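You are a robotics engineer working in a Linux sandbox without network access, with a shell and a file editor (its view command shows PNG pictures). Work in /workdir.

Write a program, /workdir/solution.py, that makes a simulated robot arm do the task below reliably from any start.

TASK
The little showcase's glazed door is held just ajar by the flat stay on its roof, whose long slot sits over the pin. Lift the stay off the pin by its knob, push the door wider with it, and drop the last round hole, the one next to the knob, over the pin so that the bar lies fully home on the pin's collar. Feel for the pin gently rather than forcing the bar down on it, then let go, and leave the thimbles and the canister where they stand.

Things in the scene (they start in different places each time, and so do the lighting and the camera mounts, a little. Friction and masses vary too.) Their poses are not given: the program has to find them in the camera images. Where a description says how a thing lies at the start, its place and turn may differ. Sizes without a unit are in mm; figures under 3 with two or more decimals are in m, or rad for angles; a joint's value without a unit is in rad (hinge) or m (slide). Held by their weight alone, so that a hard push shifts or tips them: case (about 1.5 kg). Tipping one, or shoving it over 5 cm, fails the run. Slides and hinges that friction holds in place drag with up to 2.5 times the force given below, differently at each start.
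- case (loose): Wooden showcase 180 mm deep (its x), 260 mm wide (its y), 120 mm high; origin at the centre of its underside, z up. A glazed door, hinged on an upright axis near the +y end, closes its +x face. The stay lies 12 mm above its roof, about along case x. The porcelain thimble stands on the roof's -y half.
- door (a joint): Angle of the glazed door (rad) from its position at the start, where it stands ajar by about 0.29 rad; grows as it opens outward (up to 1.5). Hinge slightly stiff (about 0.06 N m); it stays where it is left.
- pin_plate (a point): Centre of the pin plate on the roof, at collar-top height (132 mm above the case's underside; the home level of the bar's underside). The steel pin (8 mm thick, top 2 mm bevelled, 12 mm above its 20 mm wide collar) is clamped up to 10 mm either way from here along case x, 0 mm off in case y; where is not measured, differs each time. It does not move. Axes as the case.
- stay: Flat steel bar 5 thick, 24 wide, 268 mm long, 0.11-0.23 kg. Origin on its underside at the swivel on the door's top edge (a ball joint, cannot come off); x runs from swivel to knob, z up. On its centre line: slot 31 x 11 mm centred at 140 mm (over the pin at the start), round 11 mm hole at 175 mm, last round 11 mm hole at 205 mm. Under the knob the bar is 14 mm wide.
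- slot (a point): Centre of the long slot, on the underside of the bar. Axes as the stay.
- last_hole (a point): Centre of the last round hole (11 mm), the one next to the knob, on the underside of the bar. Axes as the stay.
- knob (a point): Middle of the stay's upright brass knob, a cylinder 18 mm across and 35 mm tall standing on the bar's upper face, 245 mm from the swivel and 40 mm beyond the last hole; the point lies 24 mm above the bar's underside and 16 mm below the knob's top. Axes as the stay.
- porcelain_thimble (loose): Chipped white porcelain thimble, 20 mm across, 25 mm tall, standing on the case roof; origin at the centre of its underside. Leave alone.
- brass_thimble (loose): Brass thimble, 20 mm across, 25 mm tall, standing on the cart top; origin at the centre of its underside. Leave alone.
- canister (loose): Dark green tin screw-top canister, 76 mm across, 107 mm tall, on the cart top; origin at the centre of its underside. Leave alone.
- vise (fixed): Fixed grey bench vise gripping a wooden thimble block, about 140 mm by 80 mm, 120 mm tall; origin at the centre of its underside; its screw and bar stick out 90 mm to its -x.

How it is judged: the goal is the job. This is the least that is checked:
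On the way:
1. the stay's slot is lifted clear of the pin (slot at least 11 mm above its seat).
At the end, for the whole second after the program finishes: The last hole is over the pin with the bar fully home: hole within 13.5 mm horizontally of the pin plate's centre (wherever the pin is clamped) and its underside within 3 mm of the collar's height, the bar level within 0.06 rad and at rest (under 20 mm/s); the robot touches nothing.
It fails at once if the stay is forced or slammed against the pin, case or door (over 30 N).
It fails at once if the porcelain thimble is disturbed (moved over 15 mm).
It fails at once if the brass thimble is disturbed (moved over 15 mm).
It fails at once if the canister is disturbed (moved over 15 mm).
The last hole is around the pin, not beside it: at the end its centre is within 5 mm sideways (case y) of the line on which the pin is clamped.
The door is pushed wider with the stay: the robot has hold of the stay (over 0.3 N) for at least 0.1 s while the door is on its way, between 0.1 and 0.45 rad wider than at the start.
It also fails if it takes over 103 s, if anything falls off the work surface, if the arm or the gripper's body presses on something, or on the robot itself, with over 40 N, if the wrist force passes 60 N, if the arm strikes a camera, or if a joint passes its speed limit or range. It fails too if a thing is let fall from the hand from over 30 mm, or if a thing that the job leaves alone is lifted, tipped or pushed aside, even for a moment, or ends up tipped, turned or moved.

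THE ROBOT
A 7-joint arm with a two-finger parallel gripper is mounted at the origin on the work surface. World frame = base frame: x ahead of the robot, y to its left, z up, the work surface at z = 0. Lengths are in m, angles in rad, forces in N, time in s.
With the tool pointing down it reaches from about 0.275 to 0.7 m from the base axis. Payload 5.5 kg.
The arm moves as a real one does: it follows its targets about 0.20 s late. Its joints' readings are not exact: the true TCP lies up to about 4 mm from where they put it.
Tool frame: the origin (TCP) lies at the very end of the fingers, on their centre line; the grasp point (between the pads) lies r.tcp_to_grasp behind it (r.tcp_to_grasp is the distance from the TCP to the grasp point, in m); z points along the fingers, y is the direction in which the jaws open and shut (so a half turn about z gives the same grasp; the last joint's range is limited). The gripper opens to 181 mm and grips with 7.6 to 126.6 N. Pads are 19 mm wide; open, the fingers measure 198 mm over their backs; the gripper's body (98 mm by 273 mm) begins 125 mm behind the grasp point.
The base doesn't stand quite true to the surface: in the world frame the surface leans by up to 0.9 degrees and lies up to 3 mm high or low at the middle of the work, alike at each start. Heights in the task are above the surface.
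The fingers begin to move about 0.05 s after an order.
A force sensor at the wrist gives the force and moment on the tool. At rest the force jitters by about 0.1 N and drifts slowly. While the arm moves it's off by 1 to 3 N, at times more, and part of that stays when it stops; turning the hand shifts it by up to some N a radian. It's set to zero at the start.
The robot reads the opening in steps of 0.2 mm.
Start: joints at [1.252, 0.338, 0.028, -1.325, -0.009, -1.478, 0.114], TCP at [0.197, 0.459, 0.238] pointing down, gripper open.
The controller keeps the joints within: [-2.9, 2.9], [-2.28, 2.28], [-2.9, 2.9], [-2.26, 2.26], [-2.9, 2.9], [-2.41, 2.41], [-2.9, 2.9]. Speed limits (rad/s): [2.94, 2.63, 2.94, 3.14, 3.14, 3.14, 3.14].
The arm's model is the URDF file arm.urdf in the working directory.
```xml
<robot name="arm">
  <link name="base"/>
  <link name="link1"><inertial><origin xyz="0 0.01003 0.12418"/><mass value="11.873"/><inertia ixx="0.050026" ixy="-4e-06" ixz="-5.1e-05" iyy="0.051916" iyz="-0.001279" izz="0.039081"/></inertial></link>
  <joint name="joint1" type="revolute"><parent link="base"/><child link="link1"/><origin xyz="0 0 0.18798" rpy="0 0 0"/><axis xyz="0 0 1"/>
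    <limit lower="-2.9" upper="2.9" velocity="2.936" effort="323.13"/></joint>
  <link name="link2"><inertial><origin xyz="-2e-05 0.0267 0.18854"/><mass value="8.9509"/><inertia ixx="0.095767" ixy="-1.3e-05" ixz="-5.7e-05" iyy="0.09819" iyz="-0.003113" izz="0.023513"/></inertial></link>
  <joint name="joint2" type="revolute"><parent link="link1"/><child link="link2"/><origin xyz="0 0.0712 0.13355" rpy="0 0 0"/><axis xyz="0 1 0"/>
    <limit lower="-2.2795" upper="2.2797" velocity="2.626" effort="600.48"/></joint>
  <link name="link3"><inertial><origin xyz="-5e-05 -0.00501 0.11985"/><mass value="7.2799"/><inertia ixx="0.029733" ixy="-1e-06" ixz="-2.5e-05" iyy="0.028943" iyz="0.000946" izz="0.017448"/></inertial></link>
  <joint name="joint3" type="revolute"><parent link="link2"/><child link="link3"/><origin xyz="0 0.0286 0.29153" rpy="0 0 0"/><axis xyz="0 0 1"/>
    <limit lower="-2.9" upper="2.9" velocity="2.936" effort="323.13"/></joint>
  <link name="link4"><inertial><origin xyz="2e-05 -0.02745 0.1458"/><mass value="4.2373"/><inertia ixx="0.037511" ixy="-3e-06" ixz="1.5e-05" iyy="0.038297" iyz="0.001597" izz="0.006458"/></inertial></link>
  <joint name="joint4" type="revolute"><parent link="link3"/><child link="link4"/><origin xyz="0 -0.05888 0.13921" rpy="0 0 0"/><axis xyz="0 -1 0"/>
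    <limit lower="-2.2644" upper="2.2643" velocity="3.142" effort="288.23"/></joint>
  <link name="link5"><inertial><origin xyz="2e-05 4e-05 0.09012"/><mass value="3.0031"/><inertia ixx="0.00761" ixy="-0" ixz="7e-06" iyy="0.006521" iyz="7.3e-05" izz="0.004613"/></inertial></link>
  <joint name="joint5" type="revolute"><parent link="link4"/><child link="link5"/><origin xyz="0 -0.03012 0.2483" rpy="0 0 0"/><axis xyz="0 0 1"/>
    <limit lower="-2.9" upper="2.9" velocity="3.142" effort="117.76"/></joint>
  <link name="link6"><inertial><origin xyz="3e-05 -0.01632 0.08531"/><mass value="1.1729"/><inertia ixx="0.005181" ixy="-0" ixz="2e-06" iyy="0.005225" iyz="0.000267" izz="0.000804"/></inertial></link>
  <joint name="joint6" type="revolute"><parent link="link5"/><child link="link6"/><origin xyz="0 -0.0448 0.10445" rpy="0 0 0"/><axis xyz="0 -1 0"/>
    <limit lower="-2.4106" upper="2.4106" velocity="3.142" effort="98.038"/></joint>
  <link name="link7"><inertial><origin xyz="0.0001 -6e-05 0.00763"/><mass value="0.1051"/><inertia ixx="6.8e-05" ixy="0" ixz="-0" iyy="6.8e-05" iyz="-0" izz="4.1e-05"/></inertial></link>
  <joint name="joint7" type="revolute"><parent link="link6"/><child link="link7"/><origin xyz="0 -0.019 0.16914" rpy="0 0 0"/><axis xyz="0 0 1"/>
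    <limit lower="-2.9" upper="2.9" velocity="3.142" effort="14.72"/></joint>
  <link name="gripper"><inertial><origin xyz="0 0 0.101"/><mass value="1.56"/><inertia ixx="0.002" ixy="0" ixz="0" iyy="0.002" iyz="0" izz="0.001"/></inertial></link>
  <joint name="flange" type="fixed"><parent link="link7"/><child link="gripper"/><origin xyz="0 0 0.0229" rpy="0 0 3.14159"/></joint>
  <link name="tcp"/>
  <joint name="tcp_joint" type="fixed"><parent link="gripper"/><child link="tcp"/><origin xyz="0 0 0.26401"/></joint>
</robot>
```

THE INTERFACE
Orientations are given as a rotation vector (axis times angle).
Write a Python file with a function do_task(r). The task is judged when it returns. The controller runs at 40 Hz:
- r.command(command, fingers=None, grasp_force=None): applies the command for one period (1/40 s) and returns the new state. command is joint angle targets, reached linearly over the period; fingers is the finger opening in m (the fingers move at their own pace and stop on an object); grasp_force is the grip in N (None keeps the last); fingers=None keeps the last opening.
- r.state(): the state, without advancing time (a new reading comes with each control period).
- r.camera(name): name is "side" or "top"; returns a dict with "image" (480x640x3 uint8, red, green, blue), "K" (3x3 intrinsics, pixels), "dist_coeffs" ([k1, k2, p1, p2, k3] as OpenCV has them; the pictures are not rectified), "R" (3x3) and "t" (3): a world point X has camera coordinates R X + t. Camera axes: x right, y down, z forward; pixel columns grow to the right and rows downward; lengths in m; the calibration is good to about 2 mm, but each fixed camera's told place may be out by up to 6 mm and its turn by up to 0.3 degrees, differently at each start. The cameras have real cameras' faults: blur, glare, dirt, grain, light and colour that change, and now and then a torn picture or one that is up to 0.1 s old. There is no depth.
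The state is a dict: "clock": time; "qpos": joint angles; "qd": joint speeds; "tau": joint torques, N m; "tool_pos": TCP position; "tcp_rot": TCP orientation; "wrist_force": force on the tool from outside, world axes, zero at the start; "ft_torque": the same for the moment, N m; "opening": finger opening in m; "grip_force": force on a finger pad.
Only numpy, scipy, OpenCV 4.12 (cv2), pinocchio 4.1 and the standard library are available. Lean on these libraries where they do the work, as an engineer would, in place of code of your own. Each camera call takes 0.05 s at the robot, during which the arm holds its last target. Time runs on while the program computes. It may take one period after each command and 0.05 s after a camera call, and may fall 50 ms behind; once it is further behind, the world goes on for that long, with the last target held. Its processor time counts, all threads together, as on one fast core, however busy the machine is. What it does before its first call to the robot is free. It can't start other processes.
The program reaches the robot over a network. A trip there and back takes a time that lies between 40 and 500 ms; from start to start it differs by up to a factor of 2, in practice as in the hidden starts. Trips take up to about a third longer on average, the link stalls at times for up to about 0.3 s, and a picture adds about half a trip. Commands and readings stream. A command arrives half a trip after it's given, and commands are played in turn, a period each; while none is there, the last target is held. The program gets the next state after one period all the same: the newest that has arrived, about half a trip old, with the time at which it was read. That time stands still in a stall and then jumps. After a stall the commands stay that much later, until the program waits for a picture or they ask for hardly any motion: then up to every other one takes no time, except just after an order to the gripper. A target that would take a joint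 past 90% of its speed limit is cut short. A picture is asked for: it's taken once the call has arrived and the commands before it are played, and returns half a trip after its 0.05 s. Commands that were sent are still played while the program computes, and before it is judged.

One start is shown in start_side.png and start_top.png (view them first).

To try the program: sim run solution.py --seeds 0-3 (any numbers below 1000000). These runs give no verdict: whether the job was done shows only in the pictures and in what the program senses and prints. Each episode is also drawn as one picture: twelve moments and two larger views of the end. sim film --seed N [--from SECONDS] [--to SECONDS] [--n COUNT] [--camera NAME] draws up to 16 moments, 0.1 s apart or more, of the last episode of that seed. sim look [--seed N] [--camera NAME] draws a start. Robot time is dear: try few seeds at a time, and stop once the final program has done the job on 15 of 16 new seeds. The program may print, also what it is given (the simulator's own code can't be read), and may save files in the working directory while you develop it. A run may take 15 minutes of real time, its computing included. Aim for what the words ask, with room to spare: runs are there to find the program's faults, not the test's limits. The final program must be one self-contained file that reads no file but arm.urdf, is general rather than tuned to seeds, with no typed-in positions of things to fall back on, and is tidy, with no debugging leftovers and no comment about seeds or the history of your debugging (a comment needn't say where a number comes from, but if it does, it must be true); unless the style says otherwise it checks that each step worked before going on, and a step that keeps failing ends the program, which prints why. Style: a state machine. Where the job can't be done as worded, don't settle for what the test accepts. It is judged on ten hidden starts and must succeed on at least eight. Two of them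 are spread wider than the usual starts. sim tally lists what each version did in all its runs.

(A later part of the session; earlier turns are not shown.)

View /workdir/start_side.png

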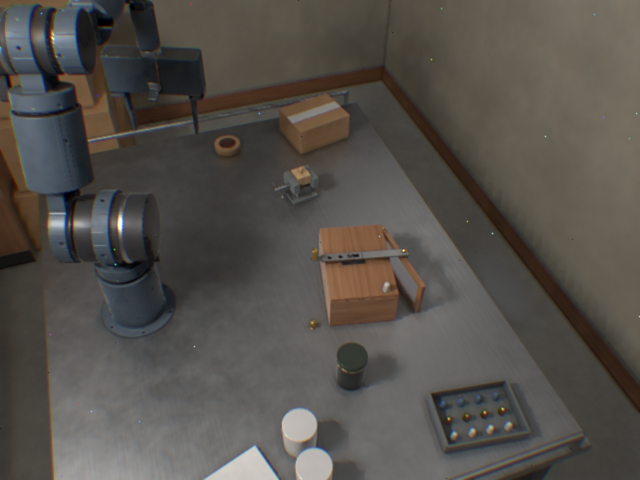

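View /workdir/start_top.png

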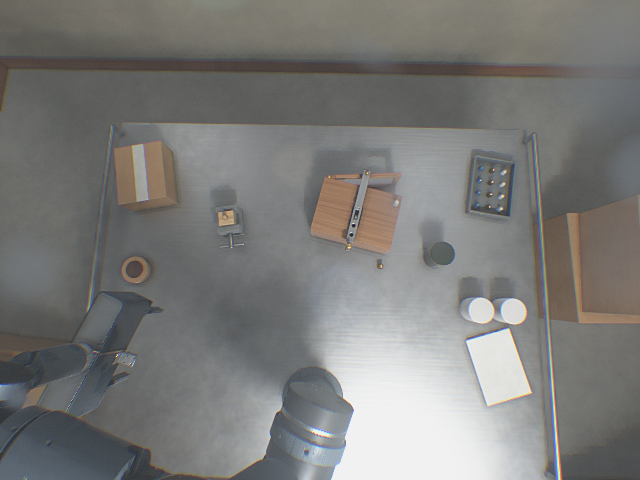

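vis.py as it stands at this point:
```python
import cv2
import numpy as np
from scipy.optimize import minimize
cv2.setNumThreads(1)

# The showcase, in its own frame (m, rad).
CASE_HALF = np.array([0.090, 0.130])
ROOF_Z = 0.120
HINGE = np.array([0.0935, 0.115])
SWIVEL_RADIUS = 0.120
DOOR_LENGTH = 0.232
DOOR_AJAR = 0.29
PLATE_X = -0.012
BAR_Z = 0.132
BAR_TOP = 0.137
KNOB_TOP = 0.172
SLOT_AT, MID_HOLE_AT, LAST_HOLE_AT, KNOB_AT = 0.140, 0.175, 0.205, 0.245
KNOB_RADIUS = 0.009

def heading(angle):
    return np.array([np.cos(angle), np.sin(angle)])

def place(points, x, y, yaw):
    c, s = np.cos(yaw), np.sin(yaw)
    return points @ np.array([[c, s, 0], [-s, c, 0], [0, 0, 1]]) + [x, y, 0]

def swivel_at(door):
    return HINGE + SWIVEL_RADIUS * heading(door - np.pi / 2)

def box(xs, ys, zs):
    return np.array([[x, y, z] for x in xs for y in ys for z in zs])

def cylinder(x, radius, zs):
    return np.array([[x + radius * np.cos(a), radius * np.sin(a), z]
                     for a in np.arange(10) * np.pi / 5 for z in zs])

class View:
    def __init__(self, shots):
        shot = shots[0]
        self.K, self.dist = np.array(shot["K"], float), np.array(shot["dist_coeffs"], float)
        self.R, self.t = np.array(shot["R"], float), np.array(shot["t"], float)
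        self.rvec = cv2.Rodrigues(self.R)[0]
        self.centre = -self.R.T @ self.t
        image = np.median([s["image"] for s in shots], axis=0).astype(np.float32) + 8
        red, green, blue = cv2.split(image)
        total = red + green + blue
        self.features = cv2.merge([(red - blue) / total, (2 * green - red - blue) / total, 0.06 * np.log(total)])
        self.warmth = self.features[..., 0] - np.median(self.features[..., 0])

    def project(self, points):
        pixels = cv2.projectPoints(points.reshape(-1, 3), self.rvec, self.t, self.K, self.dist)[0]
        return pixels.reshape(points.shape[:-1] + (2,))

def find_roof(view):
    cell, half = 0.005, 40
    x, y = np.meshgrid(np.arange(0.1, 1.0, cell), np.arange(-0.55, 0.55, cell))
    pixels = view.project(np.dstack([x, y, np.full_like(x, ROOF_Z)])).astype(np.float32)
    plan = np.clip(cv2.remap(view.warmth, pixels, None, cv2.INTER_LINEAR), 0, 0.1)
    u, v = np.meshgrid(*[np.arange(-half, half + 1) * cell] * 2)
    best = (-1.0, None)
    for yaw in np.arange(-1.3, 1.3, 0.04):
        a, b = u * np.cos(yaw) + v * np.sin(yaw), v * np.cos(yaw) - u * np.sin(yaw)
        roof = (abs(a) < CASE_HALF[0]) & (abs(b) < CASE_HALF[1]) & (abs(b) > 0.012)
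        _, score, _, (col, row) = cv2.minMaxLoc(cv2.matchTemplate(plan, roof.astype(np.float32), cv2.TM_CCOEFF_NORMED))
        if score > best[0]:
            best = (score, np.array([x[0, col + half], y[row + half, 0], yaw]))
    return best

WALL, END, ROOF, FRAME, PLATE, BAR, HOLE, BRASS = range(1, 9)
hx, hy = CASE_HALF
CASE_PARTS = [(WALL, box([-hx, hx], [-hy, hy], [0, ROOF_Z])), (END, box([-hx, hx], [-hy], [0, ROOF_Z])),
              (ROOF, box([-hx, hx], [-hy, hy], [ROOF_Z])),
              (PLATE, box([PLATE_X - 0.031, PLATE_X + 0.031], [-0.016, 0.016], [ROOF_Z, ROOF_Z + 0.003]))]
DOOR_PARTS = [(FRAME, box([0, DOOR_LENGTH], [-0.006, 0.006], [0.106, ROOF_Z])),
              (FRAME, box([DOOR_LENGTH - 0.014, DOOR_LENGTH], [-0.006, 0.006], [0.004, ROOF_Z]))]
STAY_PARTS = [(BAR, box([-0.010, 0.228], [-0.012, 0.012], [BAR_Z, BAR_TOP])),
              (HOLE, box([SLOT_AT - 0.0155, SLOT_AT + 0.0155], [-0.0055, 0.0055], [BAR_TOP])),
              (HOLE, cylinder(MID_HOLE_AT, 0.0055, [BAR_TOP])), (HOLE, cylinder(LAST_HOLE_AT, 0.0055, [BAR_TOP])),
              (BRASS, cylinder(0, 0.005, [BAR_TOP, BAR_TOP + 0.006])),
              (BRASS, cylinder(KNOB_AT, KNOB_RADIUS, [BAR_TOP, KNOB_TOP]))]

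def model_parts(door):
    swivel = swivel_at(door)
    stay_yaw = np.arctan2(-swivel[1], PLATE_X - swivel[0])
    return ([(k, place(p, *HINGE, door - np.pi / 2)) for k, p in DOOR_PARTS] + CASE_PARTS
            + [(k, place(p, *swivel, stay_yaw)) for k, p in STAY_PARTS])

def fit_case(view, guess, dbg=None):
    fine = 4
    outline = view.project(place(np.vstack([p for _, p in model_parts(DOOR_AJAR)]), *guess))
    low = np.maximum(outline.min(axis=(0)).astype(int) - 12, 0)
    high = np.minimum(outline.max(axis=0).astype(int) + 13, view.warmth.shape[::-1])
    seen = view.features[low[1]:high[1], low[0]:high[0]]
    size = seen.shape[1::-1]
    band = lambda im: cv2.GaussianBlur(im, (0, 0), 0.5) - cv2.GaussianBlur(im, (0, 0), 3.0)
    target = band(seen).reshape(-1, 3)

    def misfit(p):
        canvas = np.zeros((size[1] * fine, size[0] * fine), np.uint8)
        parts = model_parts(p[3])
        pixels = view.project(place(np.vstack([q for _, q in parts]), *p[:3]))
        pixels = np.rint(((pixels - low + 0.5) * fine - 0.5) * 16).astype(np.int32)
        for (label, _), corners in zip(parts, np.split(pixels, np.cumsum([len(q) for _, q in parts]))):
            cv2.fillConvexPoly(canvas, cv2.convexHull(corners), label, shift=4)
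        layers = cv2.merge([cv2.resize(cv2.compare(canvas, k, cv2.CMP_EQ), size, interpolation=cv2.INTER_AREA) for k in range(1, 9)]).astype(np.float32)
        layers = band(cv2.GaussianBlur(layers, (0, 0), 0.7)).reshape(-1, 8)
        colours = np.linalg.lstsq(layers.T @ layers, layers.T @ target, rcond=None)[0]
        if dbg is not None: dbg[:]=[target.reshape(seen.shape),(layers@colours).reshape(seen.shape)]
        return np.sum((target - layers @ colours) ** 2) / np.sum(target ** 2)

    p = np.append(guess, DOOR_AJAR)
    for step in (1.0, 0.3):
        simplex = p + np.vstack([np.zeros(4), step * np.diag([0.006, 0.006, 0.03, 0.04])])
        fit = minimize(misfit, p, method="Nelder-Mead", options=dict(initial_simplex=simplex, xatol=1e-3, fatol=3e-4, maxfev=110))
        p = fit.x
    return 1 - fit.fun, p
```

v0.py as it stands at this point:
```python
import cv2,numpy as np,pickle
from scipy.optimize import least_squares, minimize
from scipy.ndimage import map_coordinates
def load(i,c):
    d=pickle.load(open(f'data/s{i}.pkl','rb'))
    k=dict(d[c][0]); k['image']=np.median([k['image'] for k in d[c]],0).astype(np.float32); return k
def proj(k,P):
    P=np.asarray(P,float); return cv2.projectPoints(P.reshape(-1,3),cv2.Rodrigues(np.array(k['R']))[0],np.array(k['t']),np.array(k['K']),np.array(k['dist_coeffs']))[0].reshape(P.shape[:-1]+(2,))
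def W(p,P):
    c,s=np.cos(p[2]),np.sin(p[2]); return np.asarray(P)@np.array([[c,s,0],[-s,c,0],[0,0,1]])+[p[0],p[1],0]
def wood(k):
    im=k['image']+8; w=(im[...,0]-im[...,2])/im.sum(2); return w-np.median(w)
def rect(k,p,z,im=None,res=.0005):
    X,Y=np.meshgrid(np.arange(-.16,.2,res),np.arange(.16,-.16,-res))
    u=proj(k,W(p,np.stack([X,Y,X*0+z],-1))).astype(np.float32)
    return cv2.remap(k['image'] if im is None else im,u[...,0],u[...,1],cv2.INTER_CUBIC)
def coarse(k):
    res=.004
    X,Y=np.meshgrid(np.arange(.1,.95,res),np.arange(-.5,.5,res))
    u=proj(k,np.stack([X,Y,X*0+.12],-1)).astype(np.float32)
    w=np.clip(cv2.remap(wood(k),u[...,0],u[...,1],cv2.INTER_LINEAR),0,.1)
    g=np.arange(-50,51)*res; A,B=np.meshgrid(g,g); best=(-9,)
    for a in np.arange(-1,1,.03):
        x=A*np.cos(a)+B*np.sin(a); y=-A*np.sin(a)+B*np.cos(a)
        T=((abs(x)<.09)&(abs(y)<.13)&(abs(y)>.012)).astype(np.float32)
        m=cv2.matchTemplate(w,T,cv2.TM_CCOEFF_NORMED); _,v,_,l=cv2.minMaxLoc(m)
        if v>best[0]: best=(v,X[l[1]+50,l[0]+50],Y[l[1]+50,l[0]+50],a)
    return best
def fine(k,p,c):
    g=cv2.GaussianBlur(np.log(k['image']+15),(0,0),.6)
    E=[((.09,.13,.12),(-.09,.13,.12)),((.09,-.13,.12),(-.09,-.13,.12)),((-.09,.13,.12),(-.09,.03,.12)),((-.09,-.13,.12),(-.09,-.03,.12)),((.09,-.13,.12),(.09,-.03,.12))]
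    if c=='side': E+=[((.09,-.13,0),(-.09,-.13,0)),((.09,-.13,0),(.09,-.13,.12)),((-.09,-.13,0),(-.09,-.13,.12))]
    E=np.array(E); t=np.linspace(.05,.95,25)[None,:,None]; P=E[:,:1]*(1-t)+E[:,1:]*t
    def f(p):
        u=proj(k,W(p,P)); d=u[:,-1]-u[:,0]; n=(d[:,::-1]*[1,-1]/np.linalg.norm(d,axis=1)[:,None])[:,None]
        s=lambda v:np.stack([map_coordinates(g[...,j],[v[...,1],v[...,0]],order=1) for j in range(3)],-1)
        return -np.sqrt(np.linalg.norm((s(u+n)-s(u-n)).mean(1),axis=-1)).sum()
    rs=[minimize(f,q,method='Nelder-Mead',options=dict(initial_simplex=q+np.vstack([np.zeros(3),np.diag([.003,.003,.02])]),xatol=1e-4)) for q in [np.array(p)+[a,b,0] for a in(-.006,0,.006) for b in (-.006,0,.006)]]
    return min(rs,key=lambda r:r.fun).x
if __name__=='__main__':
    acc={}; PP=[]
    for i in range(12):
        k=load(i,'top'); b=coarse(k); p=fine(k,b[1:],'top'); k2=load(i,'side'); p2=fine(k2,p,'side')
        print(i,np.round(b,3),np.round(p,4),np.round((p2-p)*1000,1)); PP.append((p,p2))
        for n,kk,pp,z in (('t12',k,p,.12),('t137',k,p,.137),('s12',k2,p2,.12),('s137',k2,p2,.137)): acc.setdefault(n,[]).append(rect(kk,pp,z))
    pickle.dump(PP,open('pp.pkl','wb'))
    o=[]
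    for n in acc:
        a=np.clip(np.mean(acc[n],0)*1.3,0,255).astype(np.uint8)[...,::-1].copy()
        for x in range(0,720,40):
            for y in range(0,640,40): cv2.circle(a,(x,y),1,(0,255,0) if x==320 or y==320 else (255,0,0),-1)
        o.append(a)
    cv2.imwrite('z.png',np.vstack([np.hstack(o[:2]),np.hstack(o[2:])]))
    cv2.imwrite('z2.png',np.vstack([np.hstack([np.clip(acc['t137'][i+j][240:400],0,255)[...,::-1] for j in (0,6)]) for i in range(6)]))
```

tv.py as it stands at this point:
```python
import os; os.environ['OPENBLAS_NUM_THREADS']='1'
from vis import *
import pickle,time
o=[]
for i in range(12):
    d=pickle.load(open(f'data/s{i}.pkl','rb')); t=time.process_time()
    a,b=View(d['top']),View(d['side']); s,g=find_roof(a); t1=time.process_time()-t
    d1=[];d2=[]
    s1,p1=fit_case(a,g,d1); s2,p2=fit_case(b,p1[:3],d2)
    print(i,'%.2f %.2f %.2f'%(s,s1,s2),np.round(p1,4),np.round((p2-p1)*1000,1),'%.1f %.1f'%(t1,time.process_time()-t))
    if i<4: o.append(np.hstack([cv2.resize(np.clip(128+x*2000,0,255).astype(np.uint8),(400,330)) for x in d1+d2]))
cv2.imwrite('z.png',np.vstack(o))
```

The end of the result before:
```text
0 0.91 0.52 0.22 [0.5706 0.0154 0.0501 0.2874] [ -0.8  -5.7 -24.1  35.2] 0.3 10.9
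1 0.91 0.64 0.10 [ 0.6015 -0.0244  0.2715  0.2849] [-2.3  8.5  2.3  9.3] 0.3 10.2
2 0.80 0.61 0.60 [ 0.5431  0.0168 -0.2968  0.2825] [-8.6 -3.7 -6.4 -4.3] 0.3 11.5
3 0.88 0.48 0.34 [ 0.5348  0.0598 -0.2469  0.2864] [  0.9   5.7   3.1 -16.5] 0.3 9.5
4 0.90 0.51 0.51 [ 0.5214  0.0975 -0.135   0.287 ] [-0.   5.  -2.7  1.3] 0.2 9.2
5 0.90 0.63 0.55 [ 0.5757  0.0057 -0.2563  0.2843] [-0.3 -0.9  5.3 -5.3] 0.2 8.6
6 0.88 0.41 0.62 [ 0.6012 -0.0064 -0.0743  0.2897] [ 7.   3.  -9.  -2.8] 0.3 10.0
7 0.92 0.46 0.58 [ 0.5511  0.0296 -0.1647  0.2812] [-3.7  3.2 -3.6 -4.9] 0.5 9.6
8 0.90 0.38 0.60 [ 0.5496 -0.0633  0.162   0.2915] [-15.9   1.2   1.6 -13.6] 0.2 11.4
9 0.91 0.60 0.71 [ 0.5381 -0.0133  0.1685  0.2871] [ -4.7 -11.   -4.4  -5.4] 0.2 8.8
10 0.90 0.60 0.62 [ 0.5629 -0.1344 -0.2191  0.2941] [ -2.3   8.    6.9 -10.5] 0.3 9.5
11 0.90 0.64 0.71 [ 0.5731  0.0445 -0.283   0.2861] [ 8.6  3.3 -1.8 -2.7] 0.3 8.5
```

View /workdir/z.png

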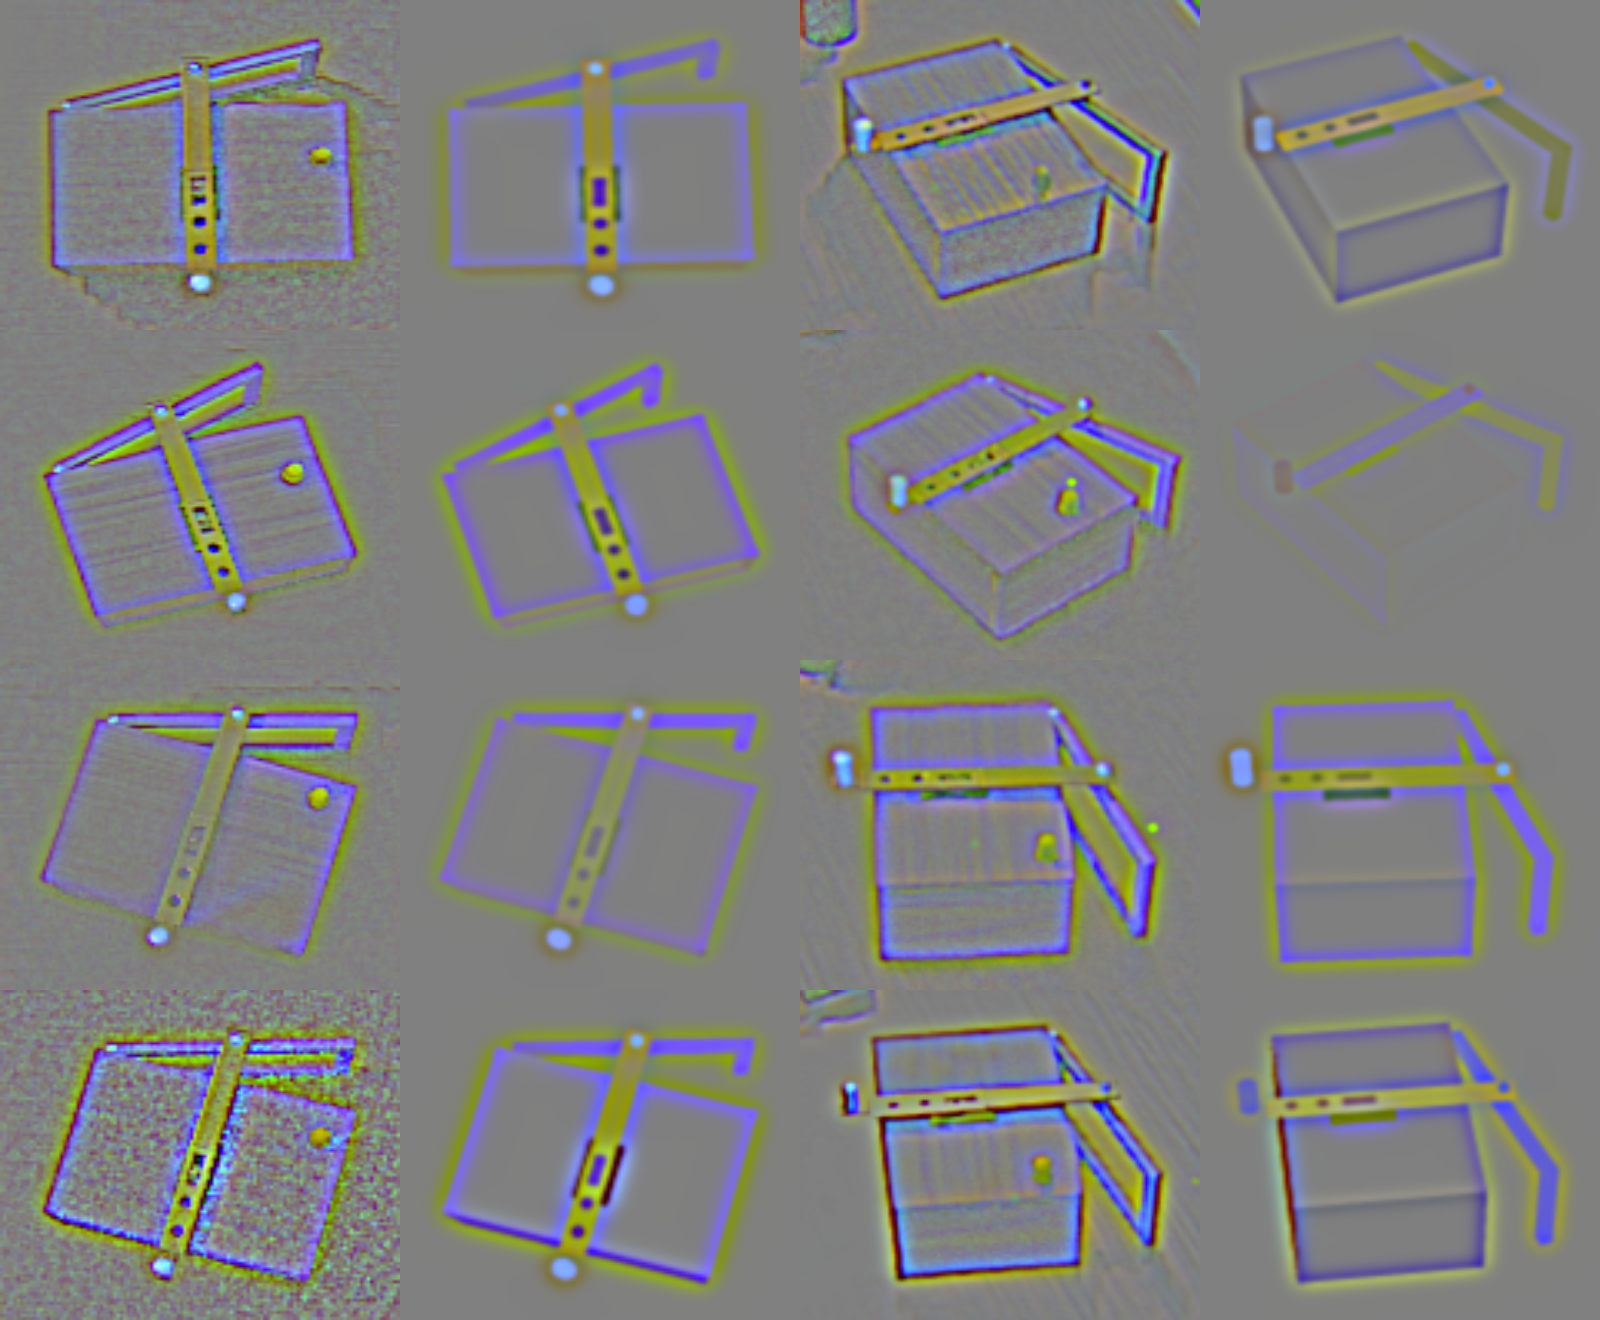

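```bash
cd /workdir; python - <<'E'
s=open('vis.py').read()
s=s[:s.index('def fit_case')].replace('import minimize','import least_squares')
s+='''def render(view, pose, low, size):
    """Share of each pixel of a window that each kind of part covers."""
    fine = 4
    canvas = np.zeros((size[1] * fine, size[0] * fine), np.uint8)
    labels, parts = zip(*model_parts(pose[3]))
    pixels = view.project(place(np.vstack(parts), *pose[:3]))
    pixels = np.rint(((pixels - low + 0.5) * fine - 0.5) * 16).astype(np.int32)
    for label, corners in zip(labels, np.split(pixels, np.cumsum([len(p) for p in parts]))):
        cv2.fillConvexPoly(canvas, cv2.convexHull(corners), label, shift=4)
    return [cv2.resize(cv2.compare(canvas, k, cv2.CMP_EQ), size, interpolation=cv2.INTER_AREA).astype(np.float32)
            for k in range(WALL, BRASS + 1)]


def edges(image, blur):
    return (cv2.GaussianBlur(image, (0, 0), blur) - cv2.blur(image, (9, 9))).ravel()


def window(view, pose, margin):
    outline = view.project(place(np.vstack([p for _, p in model_parts(pose[3])]), *pose[:3]))
    low = np.maximum(outline.min(axis=0).astype(int) - margin, 0)
    high = np.minimum(outline.max(axis=0).astype(int) + margin + 1, view.warmth.shape[::-1])
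    return low, tuple(int(n) for n in high - low), np.s_[low[1]:high[1], low[0]:high[0]]


def fit_case(view, guess):
    pose = np.array(guess, float)
    low, size, _ = window(view, pose, 5)
    layers = render(view, pose, low, size)
    warm = sum(layers[k - 1] for k in (WALL, END, ROOF, FRAME, BRASS))
    far, _, area = window(view, pose, 20)
    match = cv2.matchTemplate(np.clip(view.warmth[area], -0.02, 0.12), warm, cv2.TM_CCOEFF_NORMED)
    shift = cv2.minMaxLoc(match)[3] + far - low
    around = view.project(np.array([[0, 0, 0], [0.01, 0, 0], [0, 0.01, 0]]) + [*pose[:2], ROOF_Z])
    pose[:2] += 0.01 * np.linalg.solve((around[1:] - around[0]).T, shift)

    low, size, area = window(view, pose, 7)
    seen = np.array([edges(f, 0.7) for f in cv2.split(view.features[area])])
    seen /= np.linalg.norm(seen)

    def misfit(p):
        drawn = np.array([edges(layer, 1.0) for layer in render(view, p, low, size)])
        colours = np.linalg.lstsq(drawn @ drawn.T, drawn @ seen.T, rcond=None)[0]
        return (seen - colours.T @ drawn).ravel()

    steps = np.diag([0.001, 0.001, 0.008, 0.01])
    for _ in range(6):
        slopes = np.array([(misfit(pose + s) - misfit(pose - s)) / 2 for s in steps])
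        change = np.linalg.lstsq(slopes @ slopes.T, -slopes @ misfit(pose), rcond=None)[0]
        pose += np.clip(change, -4, 4) @ steps
        if abs(change).max() < 0.15:
            break
    return 1 - np.sum(misfit(pose) ** 2), pose
'''
open('vis.py','w').write(s)
E
cat > tv.py <<'E'
import os; os.environ['OPENBLAS_NUM_THREADS']='1'
from vis import *
import pickle,time
for i in range(12):
    d=pickle.load(open(f'data/s{i}.pkl','rb')); t=time.process_time()
    a,b=View(d['top'][:3]),View(d['side'][:3]); s,g=find_roof(a); t1=time.process_time()-t
    s1,p1=fit_case(a,np.append(g,DOOR_AJAR)); s2,p2=fit_case(b,p1)
    print(i,'%.2f %.2f %.2f'%(s,s1,s2),np.round(p1,4),np.round((p2-p1)*1000,1),'%.1f %.1f'%(t1,time.process_time()-t))
E
python tv.py
```

```text
0 0.91 0.60 0.24 [0.5705 0.0153 0.0501 0.2879] [ -3.7  -7.  -10.3 -13.9] 0.4 2.5
1 0.91 0.69 0.64 [ 0.6013 -0.0244  0.2701  0.287 ] [  1.3 -20.3 -10.3 -10.9] 0.2 2.5
2 0.80 0.66 0.59 [ 0.5429  0.0167 -0.3006  0.288 ] [-8.7 -3.6 -1.  -7.8] 0.3 1.8
3 0.88 0.57 0.35 [ 0.5349  0.0597 -0.2482  0.2898] [  0.4   5.5   2.8 -18.3] 0.2 1.8
4 0.90 0.61 0.52 [ 0.5213  0.0967 -0.1338  0.2879] [ 0.3  5.5 -4.3  0.2] 0.2 1.8
5 0.90 0.70 0.54 [ 0.5759  0.0055 -0.2547  0.2843] [-0.5 -0.4  3.7 -4.3] 0.2 1.7
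6 0.87 0.49 0.61 [ 0.6009 -0.0067 -0.0738  0.292 ] [  7.4   3.3 -10.5  -4.2] 0.2 1.7
7 0.92 0.54 0.58 [ 0.5509  0.0292 -0.1629  0.2807] [-3.3  3.5 -6.9 -4.6] 0.2 2.0
8 0.90 0.47 0.60 [ 0.5495 -0.0631  0.1627  0.2914] [-15.5   1.   -3.6 -14. ] 0.2 1.7
9 0.91 0.68 0.69 [ 0.5379 -0.0135  0.1677  0.2894] [ -5.1 -10.6  -7.3  -3.9] 0.2 2.2
10 0.90 0.68 0.62 [ 0.5629 -0.1342 -0.2177  0.2925] [-2.3  7.7  3.8 -8.5] 0.2 1.4
11 0.90 0.70 0.69 [ 0.5732  0.0442 -0.281   0.2821] [ 8.6  3.6 -2.8  1.2] 0.2 1.6
```

```bash
cd /workdir; cat > arm.py <<'E'

import pinocchio as pin
from scipy.spatial.transform import Rotation
import pickle
DT = 0.025
def tool_rotation(yaw, pitch=0.0):
    return Rotation.from_euler("ZYX", [yaw, pitch, np.pi]).as_matrix()

class Arm:
    def __init__(self, r):
        self.model = pin.buildModelFromUrdf("arm.urdf")
        self.data = self.model.createData()
        self.tcp = self.model.getFrameId("tcp")
        self.r = r
        self.state = r.state()
        self.q = np.array(self.state["qpos"])
        start = Rotation.from_rotvec(self.state["tcp_rot"]).as_matrix()
        self.pose = np.array([*self.state["tool_pos"], np.arctan2(start[1, 0], start[0, 0]), 0.0])
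        self.log=[]; self.tag=''; self.fingers=0.18
    def solve(self, pose):
        goal = pin.SE3(tool_rotation(*pose[3:]), pose[:3].copy())
        q = self.q.copy()
        free = [0, 1, 3, 4, 5, 6]
        for _ in range(20):
            pin.framesForwardKinematics(self.model, self.data, q)
            error = pin.log6(self.data.oMf[self.tcp].actInv(goal)).vector
            if np.linalg.norm(error) < 1e-6:
                return q
            J = pin.computeFrameJacobian(self.model, self.data, q, self.tcp)[:, free]
            q[free] += np.linalg.solve(J, error)
        raise RuntimeError
    def step(self, pose=None, fingers=None, grip=None):
        if pose is not None:
            self.q = self.solve(pose); self.pose = np.array(pose)
        self.state = s = self.r.command(self.q, fingers, grip)
        if fingers is not None: self.fingers=fingers
        self.log.append((self.tag,self.pose.copy(),self.fingers,s))
        return s
    def move(self, goal, T, fingers=None):
        a=self.pose.copy(); n=int(T/DT)
        for u in np.arange(1,n+1)/n:
            self.step(a+(goal-a)*u**3*(10-15*u+6*u*u),fingers)
    def wait(self,T,**k):
        return np.mean([self.step(**k)['wrist_force'] for _ in range(int(T/DT))][-8:],0)
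E
cat > e1b.py <<'E'
def do_task(r):
    A=Arm(r); pics={}
    try:
        a,b=[View([r.camera(c) for _ in range(3)]) for c in ('top','side')]
        s,g=find_roof(a); s1,p1=fit_case(a,np.append(g,DOOR_AJAR)); s2,p2=fit_case(b,p1)
        p=.7*p1+.3*p2; print(p1,p2,r.state()['clock'])
        knob=place(np.array([-.117,0,.145]),*p[:3]); yaw=p[2]
        ex=np.array([*heading(yaw),0,0,0]); ey=np.array([*heading(yaw+np.pi/2),0,0,0]); ez=np.array([0,0,1,0,0])
        G=np.array([*knob,yaw,0])
        A.tag='go'; A.move(G+.085*ez,3,.06); A.wait(.6)
        pics['hover']=[r.camera(c) for c in('top','side')]
        A.tag='down'; A.move(G,1.5); f0=A.wait(1.2)
        pics['down']=[r.camera(c) for c in('top','side')]
        A.tag='close'; w=.06
        while w>.015:
            w-=(.012 if w>.044 else .005)*DT; s=A.step(fingers=w,grip=7.6)
            if np.linalg.norm(s['wrist_force']-f0)>1.5: break
        A.tag='hold'; f=A.wait(1.0)-f0; op=A.state['opening']; print(f,op)
        pics['touch']=[r.camera(c) for c in('top','side')]
        A.tag='centre'
        if op>.02: G=G+ey*np.sign(f@ey[:3])*((op-.018)/2+.0026)
        A.move(G,1.); A.wait(.6); A.tag='grip'; f0=A.wait(1.5,fingers=0.,grip=12)
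        pics['grip']=[r.camera(c) for c in('top','side')]
        A.tag='push'
        for i in range(360):
            s=A.step(A.pose+ex*.003*DT)
            if (s['wrist_force']-f0)@ex[:3]<-4.5: break
        A.tag='hold2'; A.wait(1.)
        A.tag='back'; A.move(A.pose-ex*.004,1.); A.wait(1.)
        A.tag='open'; A.wait(1.,fingers=.05)
    finally:
        pickle.dump((A.log,pics,p1,p2),open('log.pkl','wb'))
E
cat vis.py arm.py e1b.py > e1.py; sim run e1.py --seeds 1
cat > plot.py <<'E'
import pickle,sys,cv2,numpy as np
d=pickle.load(open(sys.argv[1],'rb')); L=d[0]
t0,t1=(float(sys.argv[2]),float(sys.argv[3])) if len(sys.argv)>2 else (0,999)
L=[l for l in L if t0<=l[3]['clock']<=t1]
t=np.array([l[3]['clock'] for l in L]); g=lambda k:np.array([l[3][k] for l in L])
yaw=d[2][2]; c,s=np.cos(yaw),np.sin(yaw); R=np.array([[c,-s,0],[s,c,0],[0,0,1]])
P=g('tool_pos')@R*1e3; C=np.array([l[1][:3] for l in L])@R*1e3
rows=[('F',g('wrist_force')@R),('M',g('ft_torque')@R),('pos',P-P[-1]),('cmd-pos',np.clip(C-P,-3,3)),('open,grip',np.c_[np.minimum(g('opening')*1e3,65),g('grip_force'),[min(l[2]*1e3,65) for l in L]])]
Wd,H=1800,260; im=np.full((H*len(rows),Wd,3),255,np.uint8); X=lambda v:60+(v-t[0])/(t[-1]-t[0])*(Wd-70)
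for j,(n,v) in enumerate(rows):
    lo,hi=v.min(),v.max()+1e-9; Y=lambda a:j*H+H-12-(a-lo)/(hi-lo)*(H-30)
    st=10**np.floor(np.log10((hi-lo)/2)); st*=2 if (hi-lo)/st>10 else 1
    for a in np.arange(np.ceil(lo/st)*st,hi,st): cv2.line(im,(60,int(Y(a))),(Wd,int(Y(a))),(225,)*3); cv2.putText(im,'%.3g'%round(a,5),(2,int(Y(a))+4),0,.45,(0,0,0))
    for k,col in enumerate([(0,0,255),(0,160,0),(255,0,0)]): cv2.polylines(im,[np.c_[X(t),Y(v[:,k])].astype(np.int32)],False,col,1,cv2.LINE_AA)
    cv2.putText(im,n,(70,j*H+30),0,.6,(0,0,0))
n=0
for i,l in enumerate(L):
    if i==0 or l[0]!=L[i-1][0]: n+=1; cv2.line(im,(int(X(t[i])),0),(int(X(t[i])),len(im)),(170,)*3); cv2.putText(im,'%s %.1f'%(l[0],t[i]),(int(X(t[i])),12+n%2*250),0,.45,(0,0,0))
cv2.imwrite('p.png',im)
E
python plot.py log.pkl
cat > pics.py <<'E'
import pickle,sys,cv2,numpy as np
from vis import *
d=pickle.load(open(sys.argv[1],'rb')); o=[]
for n,v in d[1].items():
    c=[]
    for k in v:
        u=View([k]).project(place(np.array([[-.03,0,.16]]),*d[2][:3]))[0].astype(int)
        c.append(cv2.resize(k['image'][u[1]-60:u[1]+50,u[0]-55:u[0]+55,::-1],None,fx=4.3,fy=4.3,interpolation=cv2.INTER_CUBIC))
    o.append(np.vstack(c))
cv2.imwrite('z.png',np.hstack(o))
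E
python pics.py log.pkl
```

View /workdir/p.png

View /workdir/z.png

```text
seed 1: ran (32.0 s, 0.78 s of it while the program computed)
  peaks (forces smoothed over 0.04 s; joint_speed as a share of its limit): {'wrist_N': 4.13, 'joint_speed': 0.32}
  printed:
    [ 0.60126385 -0.02449938  0.2698564   0.28776631] [ 0.60241237 -0.04478208  0.26003802  0.2768597 ] 2.4083
    [ 0.422007   -1.95535188  1.01168804] 0.02596
seed 1 drawn, picture: /workdir/pics/film_13_1.png
1 run
```

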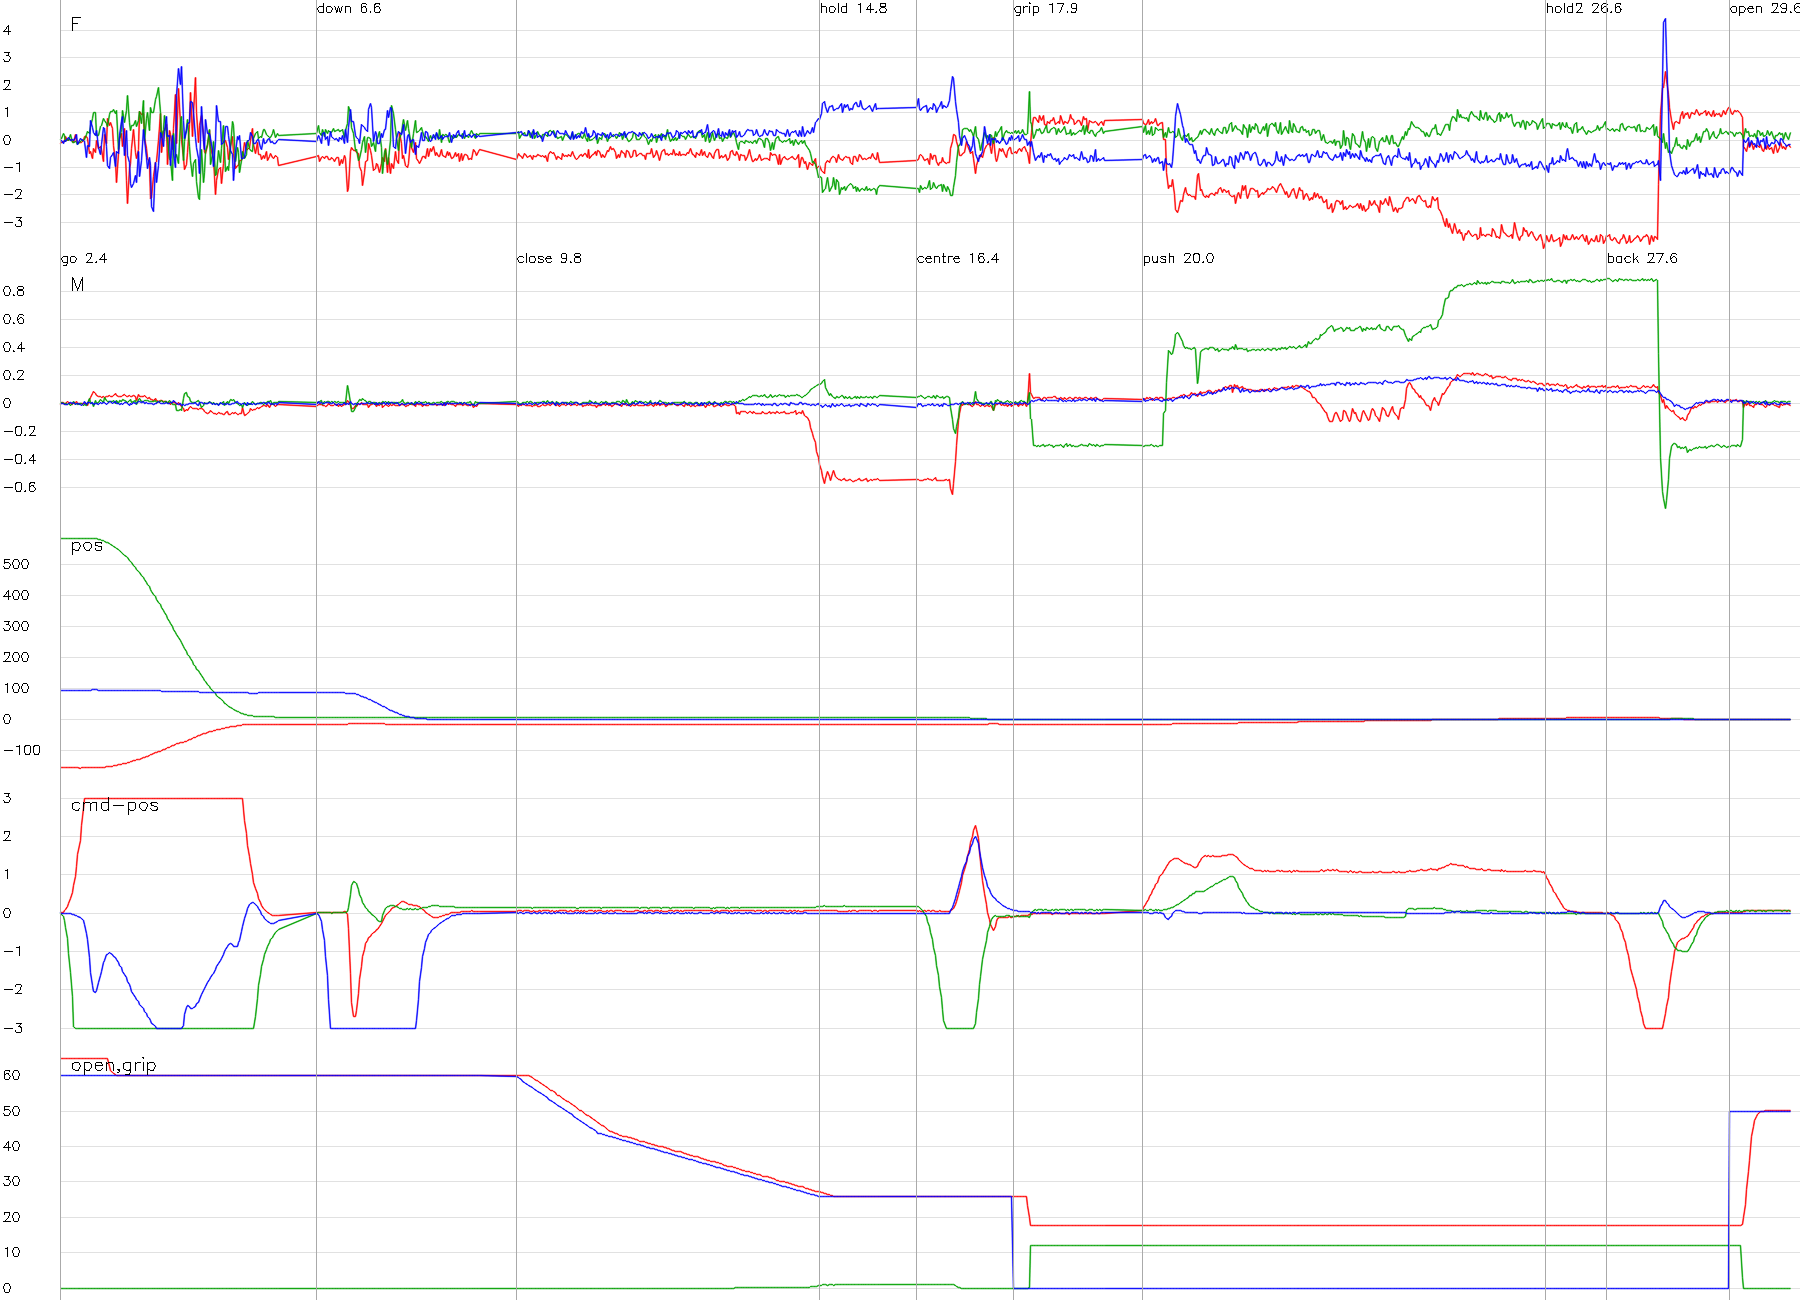

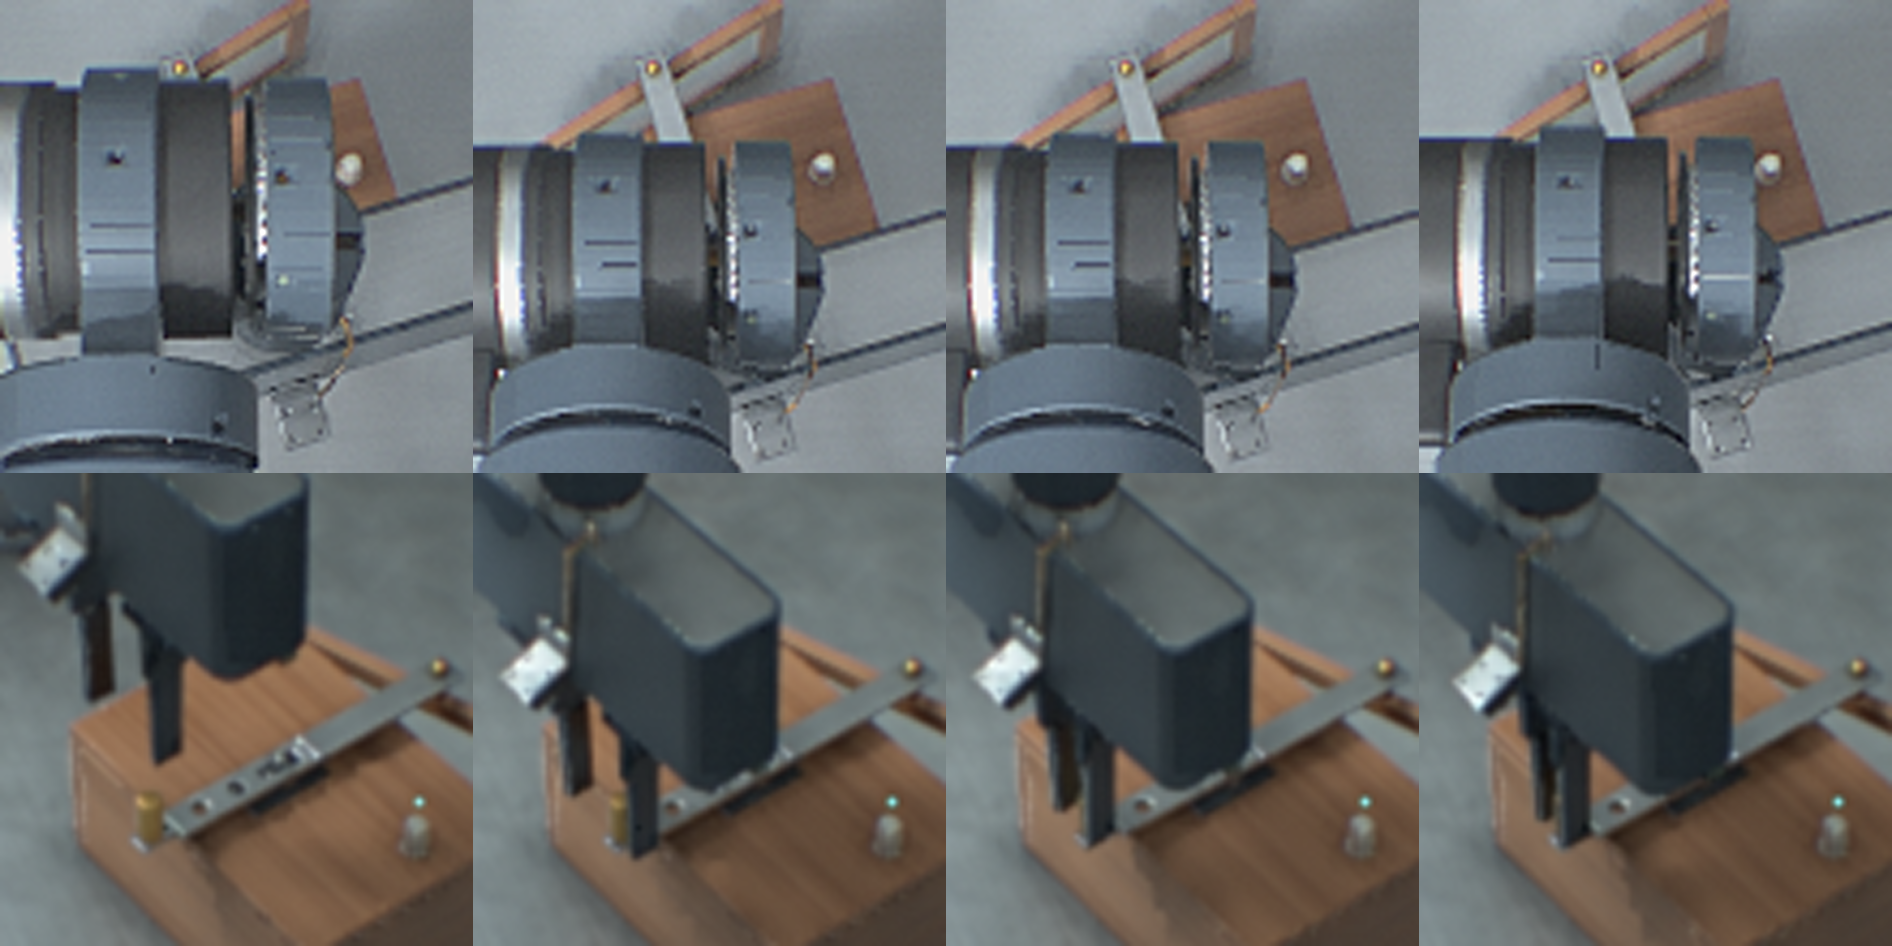

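```bash
cd /workdir; python - <<'E'
import pickle,numpy as np
L=pickle.load(open('log.pkl','rb'))[0]
np.set_printoptions(precision=3,suppress=True)
for l in L:
    s=l[3]
    if 13.2<s['clock']<13.7 or 14.5<s['clock']<15.1: print('%.3f %.4f %.4f %.3f'%(s['clock'],l[2],s['opening'],s['grip_force']),s['ft_torque'])
print(np.std([l[3]['ft_torque'] for l in L if 10<l[3]['clock']<13],0), L[-1][3]['opening'],[l[3]['opening'] for l in L if l[0]=='push'][::40])
E
python plot.py log.pkl 19.5 30
```

View /workdir/pics/film_13_1.png

```text
13.225 0.0335 0.0347 0.000 [-0.013  0.012 -0.002]
13.250 0.0334 0.0347 0.000 [-0.008  0.014  0.006]
13.275 0.0333 0.0345 0.000 [-0.015  0.001  0.004]
13.300 0.0332 0.0345 0.000 [-0.016  0.015  0.001]
13.325 0.0330 0.0342 0.000 [-0.009  0.011 -0.01 ]
13.350 0.0329 0.0342 0.000 [-0.01   0.009 -0.002]
13.375 0.0328 0.0340 0.000 [-0.01   0.014  0.001]
13.400 0.0327 0.0340 0.015 [-0.02  -0.002 -0.001]
13.425 0.0325 0.0337 0.098 [-0.07  -0.016  0.015]
13.450 0.0324 0.0337 0.103 [-0.062 -0.012 -0.   ]
13.475 0.0323 0.0335 0.100 [-0.079  0.002 -0.002]
13.492 0.0322 0.0335 0.095 [-0.057  0.003  0.003]
13.525 0.0320 0.0333 0.095 [-0.06   0.015  0.002]
13.550 0.0319 0.0333 0.095 [-0.06   0.008 -0.003]
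13.575 0.0318 0.0330 0.095 [-0.059  0.014 -0.008]
13.600 0.0317 0.0330 0.095 [-0.075  0.015 -0.004]
13.625 0.0315 0.0328 0.096 [-0.069  0.031 -0.007]
13.650 0.0314 0.0326 0.097 [-0.065  0.026 -0.006]
13.675 0.0313 0.0326 0.096 [-0.08   0.037 -0.008]
14.525 0.0270 0.0283 0.108 [-0.096  0.036  0.001]
14.550 0.0269 0.0281 0.141 [-0.105  0.034  0.001]
14.567 0.0268 0.0281 0.167 [-0.116  0.042 -0.005]
14.600 0.0267 0.0278 0.234 [-0.146  0.048 -0.004]
14.625 0.0265 0.0278 0.290 [-0.193  0.048 -0.013]
14.650 0.0264 0.0276 0.351 [-0.237  0.048 -0.008]
14.675 0.0263 0.0276 0.419 [-0.266  0.042 -0.005]
14.700 0.0262 0.0274 0.490 [-0.303  0.04  -0.012]
14.725 0.0260 0.0274 0.565 [-0.361  0.036 -0.009]
14.750 0.0259 0.0271 0.644 [-0.406  0.027  0.   ]
14.775 0.0259 0.0271 0.727 [-0.453  0.019 -0.013]
14.800 0.0259 0.0269 0.810 [-0.501  0.013 -0.014]
14.825 0.0259 0.0269 0.898 [-0.545  0.016 -0.029]
14.850 0.0259 0.0267 0.989 [-0.599  0.013 -0.014]
14.875 0.0259 0.0267 0.906 [-0.544 -0.032 -0.006]
14.900 0.0259 0.0264 0.827 [-0.49  -0.045 -0.022]
14.925 0.0259 0.0264 0.904 [-0.516 -0.086 -0.011]
14.950 0.0259 0.0262 0.932 [-0.549 -0.08  -0.027]
14.975 0.0259 0.0262 0.860 [-0.496 -0.082  0.003]
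14.992 0.0259 0.0260 0.846 [-0.471 -0.082 -0.016]
15.025 0.0259 0.0260 0.889 [-0.513 -0.102 -0.018]
15.050 0.0259 0.0260 0.907 [-0.522 -0.091 -0.009]
15.075 0.0259 0.0260 0.917 [-0.535 -0.104 -0.012]
[0.006 0.007 0.006] 0.050032 [0.0177, 0.0177, 0.0177, 0.0177, 0.0177, 0.0177, 0.0177]
```

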